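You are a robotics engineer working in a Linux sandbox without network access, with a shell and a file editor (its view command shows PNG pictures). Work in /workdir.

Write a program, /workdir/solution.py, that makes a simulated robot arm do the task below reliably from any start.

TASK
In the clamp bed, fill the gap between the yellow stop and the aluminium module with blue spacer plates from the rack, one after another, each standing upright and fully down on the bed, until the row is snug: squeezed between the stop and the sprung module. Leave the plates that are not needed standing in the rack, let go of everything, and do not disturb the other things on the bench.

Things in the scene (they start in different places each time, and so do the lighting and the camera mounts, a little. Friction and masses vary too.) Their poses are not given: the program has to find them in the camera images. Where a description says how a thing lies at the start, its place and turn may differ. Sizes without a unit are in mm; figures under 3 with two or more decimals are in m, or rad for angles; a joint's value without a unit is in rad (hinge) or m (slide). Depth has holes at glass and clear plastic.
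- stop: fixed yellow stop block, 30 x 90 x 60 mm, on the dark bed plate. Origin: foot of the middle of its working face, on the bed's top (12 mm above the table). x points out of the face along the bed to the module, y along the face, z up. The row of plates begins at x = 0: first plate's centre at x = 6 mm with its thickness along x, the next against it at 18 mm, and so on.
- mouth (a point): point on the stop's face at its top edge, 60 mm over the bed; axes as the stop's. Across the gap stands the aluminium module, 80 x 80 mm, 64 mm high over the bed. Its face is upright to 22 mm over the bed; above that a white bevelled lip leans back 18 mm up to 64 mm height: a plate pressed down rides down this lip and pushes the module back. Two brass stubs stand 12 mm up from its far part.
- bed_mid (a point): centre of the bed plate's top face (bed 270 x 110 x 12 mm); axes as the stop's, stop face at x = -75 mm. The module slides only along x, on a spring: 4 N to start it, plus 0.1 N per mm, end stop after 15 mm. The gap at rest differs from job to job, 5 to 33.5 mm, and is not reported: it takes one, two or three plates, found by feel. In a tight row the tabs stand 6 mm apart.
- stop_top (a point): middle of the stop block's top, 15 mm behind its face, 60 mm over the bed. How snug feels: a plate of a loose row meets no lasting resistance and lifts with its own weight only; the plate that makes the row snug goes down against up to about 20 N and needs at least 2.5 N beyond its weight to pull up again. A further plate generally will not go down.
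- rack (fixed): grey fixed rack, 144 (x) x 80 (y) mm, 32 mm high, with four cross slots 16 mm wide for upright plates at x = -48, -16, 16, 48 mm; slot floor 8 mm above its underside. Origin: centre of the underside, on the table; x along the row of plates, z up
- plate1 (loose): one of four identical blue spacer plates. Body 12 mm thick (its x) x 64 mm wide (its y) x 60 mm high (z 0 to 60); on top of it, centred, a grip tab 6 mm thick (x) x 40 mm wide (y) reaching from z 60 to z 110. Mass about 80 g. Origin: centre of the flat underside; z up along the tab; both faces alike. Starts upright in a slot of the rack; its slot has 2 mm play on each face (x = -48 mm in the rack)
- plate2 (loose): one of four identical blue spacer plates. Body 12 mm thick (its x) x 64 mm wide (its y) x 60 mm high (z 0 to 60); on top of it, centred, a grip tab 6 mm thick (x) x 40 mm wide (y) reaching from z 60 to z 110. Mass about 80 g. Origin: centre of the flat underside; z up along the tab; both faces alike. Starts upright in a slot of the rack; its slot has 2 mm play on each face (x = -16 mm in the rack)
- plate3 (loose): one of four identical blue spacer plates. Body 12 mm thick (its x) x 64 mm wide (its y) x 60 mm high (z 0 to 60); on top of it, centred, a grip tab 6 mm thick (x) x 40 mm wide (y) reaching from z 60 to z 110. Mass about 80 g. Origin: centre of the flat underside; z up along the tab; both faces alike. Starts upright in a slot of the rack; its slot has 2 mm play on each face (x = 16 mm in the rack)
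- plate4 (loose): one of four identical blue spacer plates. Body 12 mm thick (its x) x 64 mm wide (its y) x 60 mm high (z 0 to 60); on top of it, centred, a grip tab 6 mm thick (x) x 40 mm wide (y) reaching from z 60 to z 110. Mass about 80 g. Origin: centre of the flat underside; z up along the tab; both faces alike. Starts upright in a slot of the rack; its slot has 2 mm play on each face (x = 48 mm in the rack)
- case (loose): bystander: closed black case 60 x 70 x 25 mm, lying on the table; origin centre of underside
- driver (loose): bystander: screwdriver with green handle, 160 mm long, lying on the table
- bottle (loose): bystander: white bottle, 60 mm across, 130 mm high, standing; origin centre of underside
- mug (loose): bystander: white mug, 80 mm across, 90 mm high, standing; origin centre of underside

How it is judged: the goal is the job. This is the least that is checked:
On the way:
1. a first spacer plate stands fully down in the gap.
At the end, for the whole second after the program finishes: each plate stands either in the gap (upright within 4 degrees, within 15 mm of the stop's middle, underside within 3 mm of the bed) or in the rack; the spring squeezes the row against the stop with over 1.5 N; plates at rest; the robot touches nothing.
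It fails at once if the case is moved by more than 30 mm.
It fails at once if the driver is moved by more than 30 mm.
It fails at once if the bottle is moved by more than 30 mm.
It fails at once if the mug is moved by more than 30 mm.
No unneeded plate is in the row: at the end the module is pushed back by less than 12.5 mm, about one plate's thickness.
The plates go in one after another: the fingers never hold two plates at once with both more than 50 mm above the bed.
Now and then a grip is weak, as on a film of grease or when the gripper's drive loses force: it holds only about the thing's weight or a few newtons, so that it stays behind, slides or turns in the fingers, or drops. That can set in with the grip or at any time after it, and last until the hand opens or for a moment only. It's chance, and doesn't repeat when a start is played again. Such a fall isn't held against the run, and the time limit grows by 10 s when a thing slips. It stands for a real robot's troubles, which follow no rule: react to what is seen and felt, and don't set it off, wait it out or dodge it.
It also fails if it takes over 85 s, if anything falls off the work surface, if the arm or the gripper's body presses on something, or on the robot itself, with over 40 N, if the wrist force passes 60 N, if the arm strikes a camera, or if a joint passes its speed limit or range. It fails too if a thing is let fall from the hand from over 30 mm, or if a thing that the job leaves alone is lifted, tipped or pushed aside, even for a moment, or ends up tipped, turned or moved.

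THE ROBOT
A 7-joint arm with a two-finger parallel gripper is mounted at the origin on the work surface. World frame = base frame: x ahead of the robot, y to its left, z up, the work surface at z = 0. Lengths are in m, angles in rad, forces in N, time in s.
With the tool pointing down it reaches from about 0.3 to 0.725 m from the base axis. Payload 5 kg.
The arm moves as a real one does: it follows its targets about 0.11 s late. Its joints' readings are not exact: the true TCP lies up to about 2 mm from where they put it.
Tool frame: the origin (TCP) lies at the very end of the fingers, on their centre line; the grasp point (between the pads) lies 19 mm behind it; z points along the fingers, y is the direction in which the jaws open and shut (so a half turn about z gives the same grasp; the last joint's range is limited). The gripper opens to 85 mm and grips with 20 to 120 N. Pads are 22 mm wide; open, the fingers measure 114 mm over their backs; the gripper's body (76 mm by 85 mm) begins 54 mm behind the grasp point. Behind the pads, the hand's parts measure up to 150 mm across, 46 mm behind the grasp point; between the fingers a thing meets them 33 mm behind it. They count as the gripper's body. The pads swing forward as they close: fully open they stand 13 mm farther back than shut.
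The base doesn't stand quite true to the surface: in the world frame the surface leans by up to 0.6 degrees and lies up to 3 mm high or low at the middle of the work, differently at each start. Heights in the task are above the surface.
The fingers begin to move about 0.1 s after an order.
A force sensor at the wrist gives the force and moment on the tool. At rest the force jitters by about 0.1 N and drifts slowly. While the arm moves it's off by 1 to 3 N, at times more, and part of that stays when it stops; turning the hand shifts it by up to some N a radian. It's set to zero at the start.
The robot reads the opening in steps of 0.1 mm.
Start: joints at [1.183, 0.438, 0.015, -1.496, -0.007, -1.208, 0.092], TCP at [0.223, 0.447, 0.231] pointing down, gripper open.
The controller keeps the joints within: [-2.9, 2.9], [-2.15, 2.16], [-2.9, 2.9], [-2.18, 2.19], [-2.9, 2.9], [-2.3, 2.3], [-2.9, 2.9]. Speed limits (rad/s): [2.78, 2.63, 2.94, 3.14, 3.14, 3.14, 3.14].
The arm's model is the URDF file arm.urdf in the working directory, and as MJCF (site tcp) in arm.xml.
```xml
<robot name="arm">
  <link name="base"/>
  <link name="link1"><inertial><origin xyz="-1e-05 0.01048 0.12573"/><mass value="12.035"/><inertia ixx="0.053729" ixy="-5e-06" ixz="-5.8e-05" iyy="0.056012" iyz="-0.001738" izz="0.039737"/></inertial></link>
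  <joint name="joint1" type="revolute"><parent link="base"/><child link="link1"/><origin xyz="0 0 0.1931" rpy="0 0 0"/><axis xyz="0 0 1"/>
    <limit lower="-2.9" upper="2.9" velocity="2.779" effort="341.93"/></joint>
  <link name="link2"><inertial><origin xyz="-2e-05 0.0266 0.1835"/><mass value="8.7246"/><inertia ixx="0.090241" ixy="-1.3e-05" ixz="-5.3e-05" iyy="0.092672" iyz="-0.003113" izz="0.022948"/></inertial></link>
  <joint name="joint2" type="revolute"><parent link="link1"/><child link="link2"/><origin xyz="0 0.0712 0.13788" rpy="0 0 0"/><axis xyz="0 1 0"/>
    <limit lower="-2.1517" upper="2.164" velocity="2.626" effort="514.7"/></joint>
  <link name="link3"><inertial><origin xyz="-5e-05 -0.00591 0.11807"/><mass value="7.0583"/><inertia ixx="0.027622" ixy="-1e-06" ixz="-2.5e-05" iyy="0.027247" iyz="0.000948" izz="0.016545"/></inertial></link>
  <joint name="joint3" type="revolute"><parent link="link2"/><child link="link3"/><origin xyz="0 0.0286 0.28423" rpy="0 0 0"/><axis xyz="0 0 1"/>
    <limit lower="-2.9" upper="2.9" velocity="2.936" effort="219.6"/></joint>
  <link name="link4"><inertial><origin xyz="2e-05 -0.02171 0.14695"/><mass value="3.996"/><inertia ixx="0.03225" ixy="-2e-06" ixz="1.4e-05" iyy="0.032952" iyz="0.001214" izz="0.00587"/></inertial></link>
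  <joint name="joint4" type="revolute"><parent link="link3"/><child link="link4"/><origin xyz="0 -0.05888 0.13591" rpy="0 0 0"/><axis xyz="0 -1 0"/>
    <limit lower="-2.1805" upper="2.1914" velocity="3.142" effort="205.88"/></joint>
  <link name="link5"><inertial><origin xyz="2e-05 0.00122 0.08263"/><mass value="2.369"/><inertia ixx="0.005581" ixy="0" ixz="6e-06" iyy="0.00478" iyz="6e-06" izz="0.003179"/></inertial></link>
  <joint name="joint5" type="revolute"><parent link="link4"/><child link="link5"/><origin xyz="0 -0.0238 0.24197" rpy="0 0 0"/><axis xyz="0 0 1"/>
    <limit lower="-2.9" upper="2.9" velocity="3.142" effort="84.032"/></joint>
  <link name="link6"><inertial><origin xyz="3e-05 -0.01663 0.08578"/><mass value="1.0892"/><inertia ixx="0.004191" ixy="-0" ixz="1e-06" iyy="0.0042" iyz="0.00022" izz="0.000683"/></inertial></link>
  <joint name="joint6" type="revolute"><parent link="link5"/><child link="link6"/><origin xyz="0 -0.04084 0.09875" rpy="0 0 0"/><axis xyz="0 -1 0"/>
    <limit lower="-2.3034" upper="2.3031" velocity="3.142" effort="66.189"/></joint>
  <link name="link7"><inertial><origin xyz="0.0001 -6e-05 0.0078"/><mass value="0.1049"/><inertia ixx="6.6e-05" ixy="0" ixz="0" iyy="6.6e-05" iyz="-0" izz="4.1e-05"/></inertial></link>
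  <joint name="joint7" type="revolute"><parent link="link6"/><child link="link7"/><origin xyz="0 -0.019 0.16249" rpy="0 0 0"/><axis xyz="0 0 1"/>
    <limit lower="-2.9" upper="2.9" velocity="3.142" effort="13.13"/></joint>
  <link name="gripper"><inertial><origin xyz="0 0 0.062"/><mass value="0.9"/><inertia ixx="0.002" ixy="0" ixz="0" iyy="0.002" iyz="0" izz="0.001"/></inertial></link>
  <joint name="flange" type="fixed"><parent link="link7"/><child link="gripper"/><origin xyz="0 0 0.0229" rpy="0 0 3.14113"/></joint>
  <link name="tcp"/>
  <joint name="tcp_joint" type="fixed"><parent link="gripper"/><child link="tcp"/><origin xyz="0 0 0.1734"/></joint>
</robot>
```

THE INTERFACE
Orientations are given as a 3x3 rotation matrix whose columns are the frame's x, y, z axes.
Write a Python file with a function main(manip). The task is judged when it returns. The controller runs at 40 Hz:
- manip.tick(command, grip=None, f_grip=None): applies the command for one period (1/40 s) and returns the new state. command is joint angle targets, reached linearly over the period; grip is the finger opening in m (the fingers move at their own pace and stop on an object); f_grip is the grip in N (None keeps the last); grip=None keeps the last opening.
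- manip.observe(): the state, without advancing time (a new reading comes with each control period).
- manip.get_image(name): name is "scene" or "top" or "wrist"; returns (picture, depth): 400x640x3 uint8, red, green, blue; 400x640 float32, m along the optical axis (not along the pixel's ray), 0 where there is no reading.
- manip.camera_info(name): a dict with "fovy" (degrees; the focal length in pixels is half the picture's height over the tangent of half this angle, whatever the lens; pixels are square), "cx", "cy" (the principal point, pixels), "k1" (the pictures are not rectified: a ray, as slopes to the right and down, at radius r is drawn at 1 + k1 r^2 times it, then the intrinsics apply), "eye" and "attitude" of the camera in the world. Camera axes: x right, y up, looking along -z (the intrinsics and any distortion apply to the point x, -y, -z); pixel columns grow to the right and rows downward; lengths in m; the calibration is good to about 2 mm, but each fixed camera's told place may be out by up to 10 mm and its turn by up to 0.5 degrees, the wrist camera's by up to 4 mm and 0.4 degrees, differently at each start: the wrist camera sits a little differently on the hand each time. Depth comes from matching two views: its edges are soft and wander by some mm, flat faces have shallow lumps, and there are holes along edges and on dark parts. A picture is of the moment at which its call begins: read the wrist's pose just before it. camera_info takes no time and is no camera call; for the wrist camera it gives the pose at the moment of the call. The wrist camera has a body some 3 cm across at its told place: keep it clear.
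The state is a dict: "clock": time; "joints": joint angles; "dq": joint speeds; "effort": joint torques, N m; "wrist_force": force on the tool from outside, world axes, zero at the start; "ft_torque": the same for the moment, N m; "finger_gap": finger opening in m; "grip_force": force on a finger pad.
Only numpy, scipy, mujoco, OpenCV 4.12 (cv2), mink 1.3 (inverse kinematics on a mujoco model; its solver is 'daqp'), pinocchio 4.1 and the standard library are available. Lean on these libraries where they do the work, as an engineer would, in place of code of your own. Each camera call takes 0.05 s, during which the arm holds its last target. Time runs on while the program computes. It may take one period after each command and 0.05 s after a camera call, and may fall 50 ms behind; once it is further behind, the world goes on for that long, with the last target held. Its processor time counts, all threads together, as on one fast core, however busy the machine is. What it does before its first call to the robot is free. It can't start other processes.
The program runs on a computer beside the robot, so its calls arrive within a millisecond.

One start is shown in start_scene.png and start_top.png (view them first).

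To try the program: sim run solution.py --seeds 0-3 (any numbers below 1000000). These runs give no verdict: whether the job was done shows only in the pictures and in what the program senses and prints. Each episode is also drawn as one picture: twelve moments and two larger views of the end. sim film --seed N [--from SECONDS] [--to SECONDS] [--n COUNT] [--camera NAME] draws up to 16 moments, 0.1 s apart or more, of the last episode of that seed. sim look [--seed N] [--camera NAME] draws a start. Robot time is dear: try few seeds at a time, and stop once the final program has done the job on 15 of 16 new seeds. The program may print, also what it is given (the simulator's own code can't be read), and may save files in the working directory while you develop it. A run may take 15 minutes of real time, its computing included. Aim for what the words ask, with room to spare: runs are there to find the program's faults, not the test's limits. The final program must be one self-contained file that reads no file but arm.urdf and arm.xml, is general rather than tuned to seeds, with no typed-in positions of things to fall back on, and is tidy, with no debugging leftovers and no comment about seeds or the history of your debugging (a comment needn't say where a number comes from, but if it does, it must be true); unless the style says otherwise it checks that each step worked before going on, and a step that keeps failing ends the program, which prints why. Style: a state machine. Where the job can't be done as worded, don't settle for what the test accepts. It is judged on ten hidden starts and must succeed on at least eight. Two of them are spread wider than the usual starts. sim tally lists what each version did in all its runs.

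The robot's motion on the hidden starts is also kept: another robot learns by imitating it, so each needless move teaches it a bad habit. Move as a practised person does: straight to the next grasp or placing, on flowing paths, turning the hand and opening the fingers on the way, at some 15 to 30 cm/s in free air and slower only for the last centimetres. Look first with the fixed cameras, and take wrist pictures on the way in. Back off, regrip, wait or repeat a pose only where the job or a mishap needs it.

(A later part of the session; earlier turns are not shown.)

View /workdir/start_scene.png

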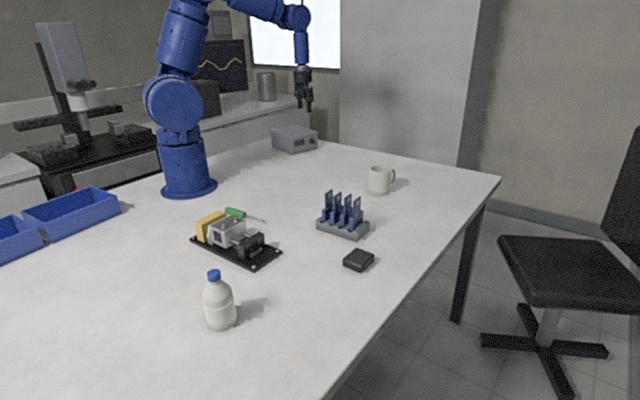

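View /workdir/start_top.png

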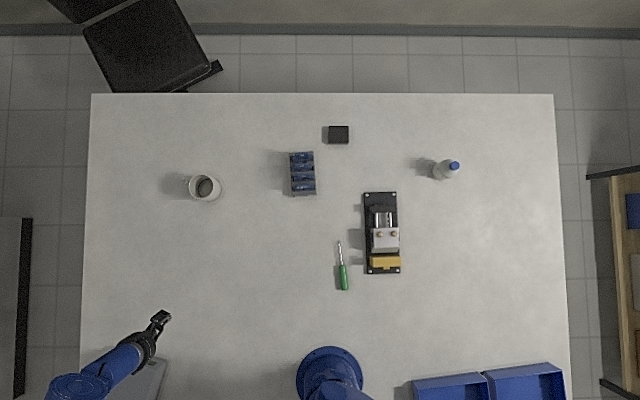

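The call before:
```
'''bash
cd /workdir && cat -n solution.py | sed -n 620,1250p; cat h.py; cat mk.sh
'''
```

```text
   620	    """(The tool in a fallen plate's frame, the width gripped), from above at this angle to the tab."""
   621	    if abs(plate[2, 0]) > abs(plate[2, 1]):
   622	        # It lies flat: across the body, with the pads' leading corner short of the lower face.
   623	        slant = np.radians(degrees) * np.sign(plate[2, 0])
   624	        depth = (0.0025 - PAD_HALF_WIDTH * np.cos(slant)) / abs(np.sin(slant)) + BODY_SETBACK
   625	        return shift(z=0.042) @ turn(y=slant) @ DOWN @ shift(z=depth), BODY_WIDTH
   626	    # It stands on its side: across the flat of the tab.
   627	    slant = -np.radians(degrees) * np.sign(plate[2, 1])
   628	    return shift(z=0.085) @ turn(x=slant) @ DOWN @ shift(z=0.008) @ turn(z=np.pi / 2), TAB_THICKNESS
   629	
   630	
   631	def ways_to_recover(plate):
   632	    """For a stray plate, best first: (the tool in its frame, the width gripped, what comes next).
   633	
   634	    It is carried to the gap if its tab points up; else it is stood up; failing that it is
   635	    first moved as it lies to a better place.
   636	    """
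   637	    if lean(plate) < np.radians(45):
   638	        yield TAB_GRASP, TAB_WIDTH, "carry"
   639	        yield shift(z=0.012) @ TAB_GRASP, TAB_WIDTH, "carry"
   640	    for purpose, slants in (("stand", (45, 55, 35, 25)), ("move", (90, 70, 110, 125, 50))):
   641	        for degrees in slants:
   642	            grasp, width = slanted_grasp(plate, degrees)
   643	            yield grasp, width, purpose
   644	            yield grasp @ turn(z=np.pi), width, purpose
   645	
   646	
   647	def resting_poses(plate, width, upright):
   648	    """Poses on a level table at z = 0 near the plate, nearest first: upright, or lying as it does."""
   649	    x_axis, y_axis = plate[:3, 0], plate[:3, 1]
   650	    if upright:
   651	        rest = frame((0, 0, 0), x_axis if width == TAB_THICKNESS else np.cross(y_axis, UP))
   652	    elif width == BODY_WIDTH:
   653	        rest = frame((0, 0, THICKNESS / 2), UP * np.sign(x_axis[2]), plate[:3, 2] * (1, 1, 0))
   654	    else:
   655	        rest = frame((0, 0, BODY_WIDTH / 2), x_axis * (1, 1, 0), plate[:3, 2] * (1, 1, 0))
   656	    steps = np.arange(-0.24, 0.25, 0.04)
   657	    for offset in sorted(product(steps, steps), key=norm):
   658	        place = plate[:2, 3] + offset
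   659	        if place[0] > 0.25 and 0.38 < norm(place) < (0.66 if upright else 0.56):
   660	            for swing in np.radians([0, 45, -45, 90, -90, 135, -135]):
   661	                yield shift(*place) @ turn(z=swing) @ rest
   662	
   663	
   664	class Job:
   665	    """The state machine. Each state is a method that returns the next state."""
   666	
   667	    TRIES = 5
   668	
   669	    def __init__(self, manip):
   670	        self.manip = manip
   671	        self.arm = Arm(manip)
   672	        self.table = self.stop = self.rack = None       # best poses so far
   673	        self.overview = self.overview_table = self.overview_rack = None     # as the top camera first saw them
   674	        self.mount_error = None     # of the wrist camera, in the tool frame
   675	        self.spare = {}             # poses of the plates in the rack, by slot
   676	        self.row = []               # poses of the plates that are down in the gap
   677	        self.plate = None           # pose of the plate being worked on, when last let go or seen
   678	        self.grasp = None           # the tool in that plate's frame
   679	        self.width = TAB_WIDTH      # of the part gripped
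   680	        self.spot = None            # where a stray plate is to be set down
   681	        self.clear = None           # tests hand poses against the things round a stray plate
   682	        self.rack_seen = self.stop_seen = False
   683	        self.gap = None             # from the stop to the module at rest, seen from above the mouth
   684	        self.rest = None            # the same, as a picture from the foot of the gap shows it
   685	        self.drift = np.eye(4)      # how the clamp seems to move between a high and a low picture
   686	        self.seat = None            # where the plate being inserted is to stand
   687	        self.room = None            # what that plate leaves of the gap; negative if it must push
   688	        self.felt = False           # whether the plate being inserted has pushed on the module
   689	        self.setbacks = Counter()
   690	
   691	    def run(self):
   692	        state = self.survey
   693	        while state is not None:
   694	            try:
   695	                state = state()
   696	            except Dropped:
   697	                self.setback("the plate slipped from the fingers")
   698	                state = self.search
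   699	            except Blocked:
   700	                self.setback("the hand was blocked")
   701	                state = self.back_off
   702	
   703	    # ---- helpers
   704	
   705	    def report(self, text):
   706	        print(f"{self.arm.state['clock']:5.1f} s  {text}")
   707	
   708	    def setback(self, what):
   709	        self.report(what)
   710	        self.setbacks[what] += 1
   711	        if self.setbacks[what] >= self.TRIES:
   712	            raise Failure(f"{what}, {self.TRIES} times")
   713	
   714	    def look(self):
   715	        self.arm.state = self.manip.observe()
   716	        return View(self.manip, "wrist", self.arm.tool[:3, :3] @ self.mount_error)
   717	
   718	    def look_until(self, find, what):
   719	        """What find makes of a picture taken on the move or, failing that, at rest and from the sides."""
   720	        start = self.arm.aim
   721	        for aside in cycle((0.0, 0.035, -0.035)):
   722	            view = self.look()
   723	            found = find(view)
   724	            if found is not None:
   725	                return view, found
   726	            self.setback(f"{what} was not made out")
   727	            self.arm.go(start @ shift(y=aside), STEADY)
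   728	            self.arm.wait(Arm.SETTLING)
   729	
   730	    @property
   731	    def held(self):
   732	        """The pose of the plate in the hand."""
   733	        return self.arm.tool @ inv(self.grasp)
   734	
   735	    def update_grasp(self, view):
   736	        """Measure how the plate sits in the hand."""
   737	        free = (1, 2, 3) if self.width == TAB_THICKNESS else (0, 2, 4, 5)
   738	        plate = plate_near(view, self.held, self.row, free)
   739	        if plate is None and view.sees_through(self.held) > 0.3:
   740	            points = view.within(self.arm.tool, (-0.11, -0.035, -0.05), (0.11, 0.035, 0.1), view.blue)
   741	            plate = plate_among(view, points, self.table) if len(points) > 300 else None
   742	            plate = plate if plate is None else facing(plate, self.held[:3, 0])
   743	        if plate is not None:
   744	            self.grasp = inv(plate) @ self.arm.tool
   745	
   746	    def update_slide(self, view):
   747	        """Measure only how far the plate has slid along the fingers, as it may be bent aside by now."""
   748	        plate = plate_near(view, self.held, self.row, free=(0, 2, 4, 5))
   749	        if plate is not None:
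   750	            self.grasp = shift(z=-local(self.held, plate[:3, 3])[2]) @ self.grasp
   751	
   752	    def grasp_fits_row(self):
   753	        """Whether the plate hangs straight enough, and the pads will miss the neighbouring tab."""
   754	        pad_edge = world(self.grasp, np.array([(-PAD_HALF_WIDTH, 0, 0), (-PAD_HALF_WIDTH, 0, -0.03)]))
   755	        return lean(self.grasp @ DOWN) < np.radians(12) and (not self.row or pad_edge[:, 0].min() > -0.009)
   756	
   757	    def row_end(self):
   758	        """Where the free face of the row should be; the stop's frame while the row is empty."""
   759	        x = local(self.stop, self.row[-1][:3, 3])[0] + THICKNESS / 2 if self.row else 0
   760	        return self.stop @ shift(x)
   761	
   762	    def in_place(self, plate):
   763	        """Whether a plate stands upright in the gap at the end of the row, at whatever height."""
   764	        plate = inv(self.row_end()) @ plate
   765	        x, y, z = plate[:3, 3]
   766	        return (self.seat is not None and lean(plate) < np.radians(3.5) and abs(plate[0, 0]) > np.cos(np.radians(5))
   767	                and abs(x - THICKNESS / 2 - 0.001) < 0.003 and abs(y) < 0.008 and z < 0.05)
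   768	
   769	    def lift_off(self, direction):
   770	        """Draw the plate from its support, and tighten the grip once it is free to give way."""
   771	        self.arm.go(shift(*0.04 * direction) @ self.arm.aim, STEADY)
   772	        self.arm.squeeze = GRIP_FORCE
   773	        self.arm.go(shift(z=0.025) @ self.arm.aim, FAST)
   774	        self.arm.force_limit = FREE_AIR_FORCE
   775	
   776	    def touch_down(self, goal, up, doubt, watch=lambda: None):
   777	        """Lower the held plate to the pose goal, creeping from doubt above it; whether it was felt to land."""
   778	        pushes = []
   779	
   780	        def landed():
   781	            watch()
   782	            height = (self.held[:3, 3] - goal[:3, 3]) @ up
   783	            if height < 0.018:
   784	                pushes.append(self.arm.force @ up)
   785	            return height < doubt + 0.006 and pushes[-1] > np.median(pushes) + 3.5
   786	
   787	        self.arm.force_limit = JAM_FORCE
   788	        felt = (self.arm.go(shift(*doubt * up) @ goal @ self.grasp, PRESS, landed)
   789	                or self.arm.go(shift(*-(doubt + 0.002) * up) @ goal @ self.grasp, CREEP, landed))
   790	        self.arm.halt()
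   791	        return felt
   792	
   793	    # ---- states
   794	
   795	    def survey(self):
   796	        """Find the stop and the rack with the top camera, and calibrate the wrist camera."""
   797	        view = View(self.manip, "top")
   798	        self.table = find_table(view)
   799	        self.stop, self.rack = spot_stop(view, self.table), spot_rack(view, self.table)
   800	        if self.stop is None or self.rack is None:
   801	            self.setback("the stop or the rack was not found")
   802	            return self.survey
   803	        self.overview, self.overview_table = view, self.table
   804	        self.overview_rack = self.rack = facing(self.rack, self.stop[:3, 0])
   805	        self.spare = {x: self.rack @ shift(x, 0, SLOT_FLOOR) for x in SLOTS}
   806	        self.mount_error = find_mount_error(View(self.manip, "wrist"), self.arm.tool, self.arm.state["finger_gap"])
   807	        return self.fetch
   808	
   809	    def fetch(self):
   810	        """Go to the plate in the rack that is nearest the gap."""
   811	        if len(self.spare) + len(self.row) < len(SLOTS):
   812	            return self.search
   813	        if len(self.spare) < 2:
   814	            raise Failure("three plates have not made the row snug")
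   815	        slot = min(self.spare, key=lambda x: norm(self.spare[x][:3, 3] - self.stop[:3, 3]))
   816	        self.grasp, self.width, self.arm.opening = TAB_GRASP, TAB_WIDTH, OPENING[TAB_WIDTH]
   817	        hover = at_height(self.spare[slot] @ self.grasp, self.rack[2, 3] + EMPTY_HEIGHT)
   818	        self.arm.cross_to(hover, self.stop[2, 3] + PLATE_HEIGHT + 0.025)
   819	        if not self.rack_seen:
   820	            _, self.rack = self.look_until(lambda view: locate_rack(view, self.rack), "the rack")
   821	            self.spare = {x: self.rack @ shift(x, 0, SLOT_FLOOR) for x in SLOTS}
   822	            self.rack_seen = True
   823	        self.plate = self.spare.pop(slot)
   824	        self.arm.go(self.plate @ shift(z=0.068) @ self.grasp, FAST)
   825	        self.arm.go(self.plate @ shift(z=0.010) @ self.grasp, STEADY)
   826	        self.arm.go(self.plate @ self.grasp, SLOW)
   827	        self.arm.wait(Arm.SETTLING - 0.05)
   828	        return self.grip
   829	
   830	    def grip(self):
   831	        """Close the fingers and check that the plate is between them."""
   832	        arm = self.arm
   833	        gaps = deque(maxlen=3)
   834	
   835	        def closed():
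   836	            gaps.append(arm.state["finger_gap"])
   837	            return len(gaps) == 3 and np.ptp(gaps) < 0.0004 and gaps[-1] < self.width + 0.004
   838	
   839	        arm.opening, arm.squeeze, arm.force_limit = 0.0, CLOSING_FORCE, JAM_FORCE
   840	        arm.wait(1.0, closed)
   841	        if abs(gaps[-1] - self.width) > 0.004:
   842	            self.setback("the fingers missed the plate")
   843	            return self.search
   844	        arm.held_width = gaps[-1]
   845	        self.grasp = inv(self.plate) @ arm.tool
   846	        self.grasp[0 if self.width == TAB_THICKNESS else 1, 3] = 0      # the jaws centre the plate
   847	        if self.spot is not None:
   848	            return self.set_down
   849	        if self.in_place(self.plate):
   850	            x, y, _ = local(self.stop, self.plate[:3, 3])
   851	            self.seat = self.stop @ shift(x, y, self.drift[2, 3])
   852	            return self.insert
   853	        return self.carry
   854	
   855	    def carry(self):
   856	        """Lift the plate, take it over the gap and line it up with the end of the row."""
   857	        arm = self.arm
   858	        self.felt = False
   859	
   860	        def over_gap(clearance, height):
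   861	            return self.row_end() @ shift(x=THICKNESS / 2 + clearance, z=height) @ self.grasp
   862	
   863	        self.lift_off(self.held[:3, 2])
   864	        arm.cross_to(over_gap(0.008, CARRY_HEIGHT - BED_TOP), self.rack[2, 3] + 0.12 + self.grasp[2, 3])
   865	        if self.stop_seen:
   866	            view = self.look()
   867	        else:
   868	            view, self.stop = self.look_until(lambda view: locate_stop(view, self.stop), "the stop")
   869	            self.stop_seen = True
   870	        self.update_grasp(view)
   871	        if not self.grasp_fits_row():
   872	            self.report("the plate has turned in the fingers")
   873	            return self.set_down
   874	        arm.go(over_gap(0.007, 0.125), FAST)
   875	        arm.go(over_gap(0.003, 0.088), STEADY)
   876	
   877	        view, end = self.look_until(lambda view: locate_row_end(view, self.row_end()), "the end of the row")
   878	        self.update_grasp(view)
   879	        if not self.row:
   880	            self.stop = end
   881	        if self.gap is None:
   882	            module = find_module(view, self.stop)
   883	            if module is None:
   884	                _, module = self.look_until(lambda view: find_module(view, self.stop), "the module")
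   885	            self.gap = self.rest = module[0]
   886	            self.report(f"the gap looks {self.gap * 1000:.1f} mm wide")
   887	        room = self.gap - local(self.stop, end[:3, 3])[0] - THICKNESS
   888	        play = min(ROW_PLAY if self.row else FIRST_PLAY, room + MODULE_TRAVEL)
   889	        self.seat, self.room = end @ self.drift @ shift(x=THICKNESS / 2 + play), room - play
< truncated lines 271-310 >
...(f"plate {len(self.row) + 1} went down against {drag:.1f} N and {side_moment:.2f} N m")
   930	        self.plate = self.held
   931	        return self.release
   932	
   933	    def release(self):
   934	        """Let go, check that the plate is down, and see whether the module stays pushed back."""
   935	        self.arm.open(OPENING[TAB_WIDTH])
   936	        view = self.look()
   937	        plate = plate_near(view, self.plate, self.row)
   938	        if plate is None or not self.in_place(plate):
   939	            self.setback("the plate does not stand in the row")
   940	            return self.search
   941	        height = local(find_table(view), plate[:3, 3])[2] - BED_TOP
   942	        if height > 0.0015:
   943	            self.setback("the plate is not fully down")
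   944	            self.plate = plate
   945	            return self.pick
   946	        self.row.append(plate)
   947	        fills_gap = len(self.row) * THICKNESS > self.gap - 0.001
   948	        module = find_module(view, self.stop)
   949	        if module is None:
   950	            return self.finish if fills_gap and self.felt else self.fetch
   951	        pushed = module[0] - self.rest
   952	        self.report(f"plate {len(self.row)} stands {height * 1000:.1f} mm over the bed; "
   953	                    f"the module is {pushed * 1000:.2f} mm back")
   954	        if fills_gap and pushed > (SNUG_IF_FELT if self.felt else SNUG_IF_SEEN):
   955	            return self.finish
   956	        self.rest = module[0]
   957	        self.drift = shift(self.rest - self.gap, 0, local(self.stop, plate[:3, 3])[2])
   958	        return self.fetch
   959	
   960	    def finish(self):
   961	        """Take the hand clear of the row."""
   962	        self.arm.go(at_height(self.arm.aim, self.stop[2, 3] + PLATE_HEIGHT + 0.04), STEADY)
   963	        self.arm.wait(Arm.SETTLING + 0.1)
   964	        self.report(f"done: the row of {len(self.row)} is snug")
   965	        return None
   966	
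   967	    # ---- states for mishaps
   968	
   969	    def back_off(self):
   970	        """Retreat from an obstacle, then start the interrupted step again."""
   971	        arm = self.arm
   972	        arm.halt(arm.tool @ shift(z=-0.004))
   973	        arm.force_limit = np.inf
   974	        arm.go(arm.aim @ shift(z=-0.010), SLOW)
   975	        arm.wait(0.2)
   976	        arm.force_limit = JAM_FORCE
   977	        if arm.held_width is not None:
   978	            self.update_grasp(self.look())
   979	            return self.carry if self.spot is None else self.set_down
   980	        return self.search if len(self.spare) + len(self.row) < len(SLOTS) else self.fetch
   981	
   982	    def stray_points(self, view, margin):
   983	        """Blue points that belong neither to the plates in place nor to what else is blue here."""
   984	        points = thinned(on_bench(view.points(view.blue)), 6000)
   985	        points = points[local(self.table, points)[:, 2] < 0.145]
   986	        fixtures = self.first_seen(self.overview.blue)
   987	        fixtures = fixtures[distance_to(FULL_RACK, self.rack, fixtures) > 0.015]
   988	        if len(fixtures):
   989	            points = points[cKDTree(fixtures).query(points, distance_upper_bound=0.025)[0] > 0.025]
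   990	        for plate in [*self.spare.values(), *self.row]:
   991	            points = points[distance_to(PLATE, plate, points) > margin]
   992	        return points
   993	
   994	    def first_seen(self, mask):
   995	        """What the top camera saw on the bench at the start, lined up with the wrist camera's findings."""
   996	        points = on_bench(self.overview.points(mask))
   997	        points = points[local(self.overview_table, points)[:, 2] > 0.008]
   998	        return points + self.rack[:3, 3] - self.overview_rack[:3, 3]
   999	
  1000	    def search(self):
  1001	        """Rise to where the wrist camera has a view, and find the plate that is astray."""
  1002	        arm = self.arm
  1003	        arm.aim, self.spot = arm.command, None
  1004	        if self.width == TAB_WIDTH and arm.tool[2, 3] > self.rack[2, 3] + 0.125:
  1005	            arm.opening, arm.held_width, arm.force_limit = OPENING[TAB_WIDTH], None, FREE_AIR_FORCE
  1006	        else:
  1007	            arm.open(OPENING[self.width])
  1008	        lookout = self.rack[2, 3] + EMPTY_HEIGHT
  1009	        if arm.aim[2, 3] < lookout:
  1010	            arm.go(at_height(arm.aim, lookout), FAST)
  1011	        if lean(arm.aim @ DOWN) > 0.1:
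  1012	            arm.go(frame(arm.aim[:3, 3], self.stop[:3, 0]) @ DOWN, FAST)
  1013	        arm.opening = OPENING[TAB_WIDTH]
  1014	        arm.wait(Arm.SETTLING + 0.1)
  1015	
  1016	        for attempt, (x, y) in enumerate([(0, 0), (0.03, 0.05), (-0.04, -0.05), (0, 0), (0, 0)]):
  1017	            view = self.look()
  1018	            self.table = find_table(view)
  1019	            self.review_row(view)
  1020	            strays = self.stray_points(view, 0.004)
  1021	            in_gap = strays[distance_to(GAP, self.stop, strays) == 0]
  1022	            group = densest(in_gap if len(in_gap) > 0.3 * len(strays) else strays, 0.075, 100)
  1023	            if group is not None:
  1024	                middle = group.mean(axis=0)
  1025	                if attempt or norm(middle[:2] - view.eye[:2]) < 0.15:
  1026	                    self.plate = plate_among(view, group, self.table)
  1027	                    if self.plate is not None:
  1028	                        self.clear = self.obstacles(view, self.plate)
  1029	                        return self.pick
  1030	            else:
  1031	                groups = [densest(self.stray_points(View(self.manip, name), 0.02), 0.075, 30)
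  1032	                          for name in ("scene", "top")]
  1033	                groups = [group for group in groups if group is not None]
  1034	                middle = max(groups, key=len).mean(axis=0) if groups else arm.aim[:3, 3]
  1035	            arm.go(frame((*middle[:2], lookout + 0.02), self.stop[:3, 0]) @ shift(x, y) @ DOWN, FAST)
  1036	            arm.wait(Arm.SETTLING)
  1037	        raise Failure("the lost plate was not found")
  1038	
  1039	    def review_row(self, view):
  1040	        """Take the last plate off the books if its tab is seen to be gone from its place in the row."""
  1041	        if not self.row:
  1042	            return
  1043	        plate = self.row[-1]
  1044	        rows, columns, _ = view.project(world(plate, np.array([(0, y, PLATE_HEIGHT) for y in (-0.02, 0, 0.02)])))
  1045	        in_picture = np.abs(rows - 200).max() < 180 and np.abs(columns - 320).max() < 280
  1046	        if in_picture and view.depth[rows, columns].min() > 0.17:
  1047	            top = view.within(plate, (-0.004, -0.05, PLATE_HEIGHT - 0.003), (0.004, 0.05, PLATE_HEIGHT + 0.003))
  1048	            if len(top) < 30 or abs(local(self.stop, top)[:, 1].mean()) > 0.009:
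  1049	                self.report("a plate of the row has been knocked out of place")
  1050	                self.row.pop()
  1051	
  1052	    def obstacles(self, view, plate):
  1053	        """A test of whether boxes at a pose keep clear of everything but the plate."""
  1054	        near = view.points(view.depth > 0.16, every=5)
  1055	        near = near[distance_to(PLATE, plate, near) > 0.004]
  1056	        near = near[distance_to(hand_boxes(self.arm.state["finger_gap"]), self.arm.tool, near) > 0.01]
  1057	        earlier = self.first_seen(True)
  1058	        earlier = earlier[distance_to(FULL_RACK, self.rack, earlier) > 0.012]
  1059	        known = [world(other, np.array([(0, y, z) for y in (-0.02, 0, 0.02) for z in (0.06, 0.085, 0.11)]))
  1060	                 for other in [*self.spare.values(), *self.row]]
  1061	        points = np.vstack([near, earlier, *known])
  1062	        tree = cKDTree(points[local(self.table, points)[:, 2] > 0.005])
  1063	
  1064	        def clear(boxes, pose):
  1065	            return all(np.sum(distance_to([box], pose, tree.data[
  1066	                tree.query_ball_point(world(pose, np.array(box[0])), norm(box[1]))]) == 0) < 4 for box in boxes)
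  1067	        return clear
  1068	
  1069	    def pick(self):
  1070	        """Go to a plate that is not in its slot."""
  1071	        arm = self.arm
  1072	        if lean(self.plate) < np.radians(45):
  1073	            self.plate = self.handy(self.plate)
  1074	        if self.in_place(self.plate):
  1075	            self.grasp, self.width, route = TAB_GRASP, TAB_WIDTH, []
  1076	            if arm.aim[2, 3] > self.plate[2, 3] + PLATE_HEIGHT:
  1077	                route = [self.plate @ shift(z=0.06) @ TAB_GRASP]
  1078	        else:
  1079	            self.grasp, self.width, route, self.spot = self.plan_pick()
  1080	        self.report(f"the plate leans by {np.degrees(lean(self.plate)):.0f} degrees; "
  1081	                    f"gripping it across {self.width * 1000:.0f} mm")
  1082	        arm.opening = OPENING[self.width]
  1083	        if route:
  1084	            for pose in route:
  1085	                arm.go(pose, FAST)
  1086	            arm.go(self.plate @ self.grasp @ shift(z=-0.045), SLOW)
  1087	            view = self.look()
  1088	            plate = plate_near(view, self.plate, [*self.spare.values(), *self.row])
  1089	            if plate is None and view.sees_through(self.plate) > 0.3:
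  1090	                self.setback("the plate has moved")
  1091	                return self.search
  1092	            self.plate = self.plate if plate is None else plate
  1093	            arm.go(self.plate @ self.grasp @ shift(z=-0.010), STEADY)
  1094	        arm.go(self.plate @ self.grasp, PRESS)
  1095	        arm.wait(Arm.SETTLING)
  1096	        return self.grip
  1097	
  1098	    def plan_pick(self):
  1099	        """The first workable way to recover the stray plate: grasp, width, route and spot to set it down."""
  1100	        for grasp, width, purpose in ways_to_recover(self.plate):
  1101	            goal = self.plate @ grasp
  1102	            near = goal @ shift(z=-0.06)
  1103	            over = at_height(near, max(near[2, 3], self.rack[2, 3] + EMPTY_HEIGHT))
  1104	            if lean(goal @ DOWN) > np.radians(58) or not all(
  1105	                    self.clear(hand_boxes(OPENING[width]), pose)
  1106	                    for pose in (goal, between(goal, near, 0.5), near, between(near, over, 0.5))):
  1107	                continue
  1108	            joints = self.arm.rehearse([over, near, goal, self.raised(goal)])
  1109	            if joints is None:
  1110	                continue
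  1111	            if purpose == "carry":
  1112	                return grasp, width, [over, near], None
  1113	            spot = self.plan_spot(self.plate, grasp, width, joints, purpose == "stand")
  1114	            if spot is not None:
  1115	                return grasp, width, [over, near], spot
  1116	        raise Failure("the lost plate lies where the hand cannot get at it")
  1117	
  1118	    def handy(self, plate):
  1119	        """Of an upright plate's two like frames, the one that asks least turning from here to the gap."""
  1120	        return facing(plate, 1.1 * self.stop[:3, 0] + self.arm.aim[:3, 0])
  1121	
  1122	    def raised(self, tool):
  1123	        return at_height(tool, max(tool[2, 3], self.rack[2, 3] + TURNING_HEIGHT))
  1124	
  1125	    def plan_spot(self, plate, grasp, width, joints, upright):
  1126	        """A free pose on the table, reachable from joints, in which the plate can be gripped afresh; or None."""
  1127	        room = [((0, 0, 0.06), (0.045, 0.06, 0.085))]
  1128	        rehearsals = 0
  1129	        for rest in resting_poses(plate, width, upright):
  1130	            spot = self.table @ rest
  1131	            hands = [spot @ grasp, spot @ (TAB_GRASP if upright else slanted_grasp(spot, 45)[0])]
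  1132	            if (all(within_reach(hand) and within_reach(hand @ shift(z=-0.06)) for hand in hands)
  1133	                    and self.clear(room, spot)
  1134	                    and all(self.clear(hand_boxes(OPENING[width]), hand @ shift(z=z))
  1135	                            for hand in hands for z in (0, -0.06))):
  1136	                if self.arm.rehearse([self.raised(hands[0]), hands[0]], joints) is not None:
  1137	                    return spot
  1138	                rehearsals += 1
  1139	                if rehearsals > 20:
  1140	                    break
  1141	        return None
  1142	
  1143	    def set_down(self):
  1144	        """Put the plate on its spot on the table and let go, to grip it afresh."""
  1145	        arm = self.arm
  1146	        self.setback("the plate needs a new grip")
  1147	        if self.spot is None:
  1148	            arm.wait(Arm.SETTLING)
  1149	            view = self.look()
  1150	            self.table = find_table(view)
  1151	            self.clear = self.obstacles(view, self.held)
  1152	            self.spot = self.plan_spot(self.held, self.grasp, self.width, arm.joints, upright=True)
  1153	            if self.spot is None:
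  1154	                raise Failure("there is no free spot on which to stand the plate")
  1155	        else:
  1156	            self.lift_off(UP)
  1157	        arm.go(self.raised(arm.aim), FAST)
  1158	        arm.go(self.raised(self.spot @ self.grasp), FAST)
  1159	        arm.go(shift(z=0.04) @ self.spot @ self.grasp, STEADY)
  1160	        view = self.look()
  1161	        self.update_grasp(view)
  1162	        place = self.spot[:3, 3]
  1163	        spot = shift(z=local(self.table, place)[2] - local(find_table(view), place)[2]) @ self.spot
  1164	        arm.go(shift(z=0.02) @ spot @ self.grasp, SLOW)
  1165	        self.touch_down(spot, UP, 0.004)
  1166	        self.plate = self.held
  1167	        arm.open(OPENING[self.width])
  1168	        arm.go(arm.aim @ shift(z=-0.06), STEADY)
  1169	        if lean(spot) < np.radians(45):
  1170	            arm.go(at_height(arm.aim, spot[2, 3] + EMPTY_HEIGHT), FAST)
  1171	            arm.go(at_height(self.handy(spot) @ TAB_GRASP, spot[2, 3] + EMPTY_HEIGHT), FAST)
  1172	        return self.search
  1173	
  1174	
  1175	def main(manip):
  1176	    try:
  1177	        Job(manip).run()
  1178	    except Failure as reason:
  1179	        print(f"stopped: {reason}")

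def HOOK(job,m):
    # test harness: has the first plate set down leaning in open space, so that it topples flat
    rng=np.random.default_rng(int(abs(m.camera_info("top")["eye"][0])*1e7))
    st=dict(a=0,b=0); fits,plan=job.grasp_fits_row,job.plan_spot
    def f():
        st['a']+=1; return st['a']>1 and fits()
    def p(plate,*a,**k):
        st['b']+=1
        if st['b']>1: return plan(plate,*a,**k)
        plate=plate.copy(); plate[:2,3]=.58,.02
        return shift(z=.0015)@plan(plate,*a,**k)@turn(y=rng.choice([-.24,.24]))
    job.grasp_fits_row,job.plan_spot=f,p
cat solution.py rec.py devtail.py $1 | sed 's/round(t\[i\],1),round(d\[i\],2)/float(round(t[i],1)),float(round(d[i],2))/' > dev.py
```

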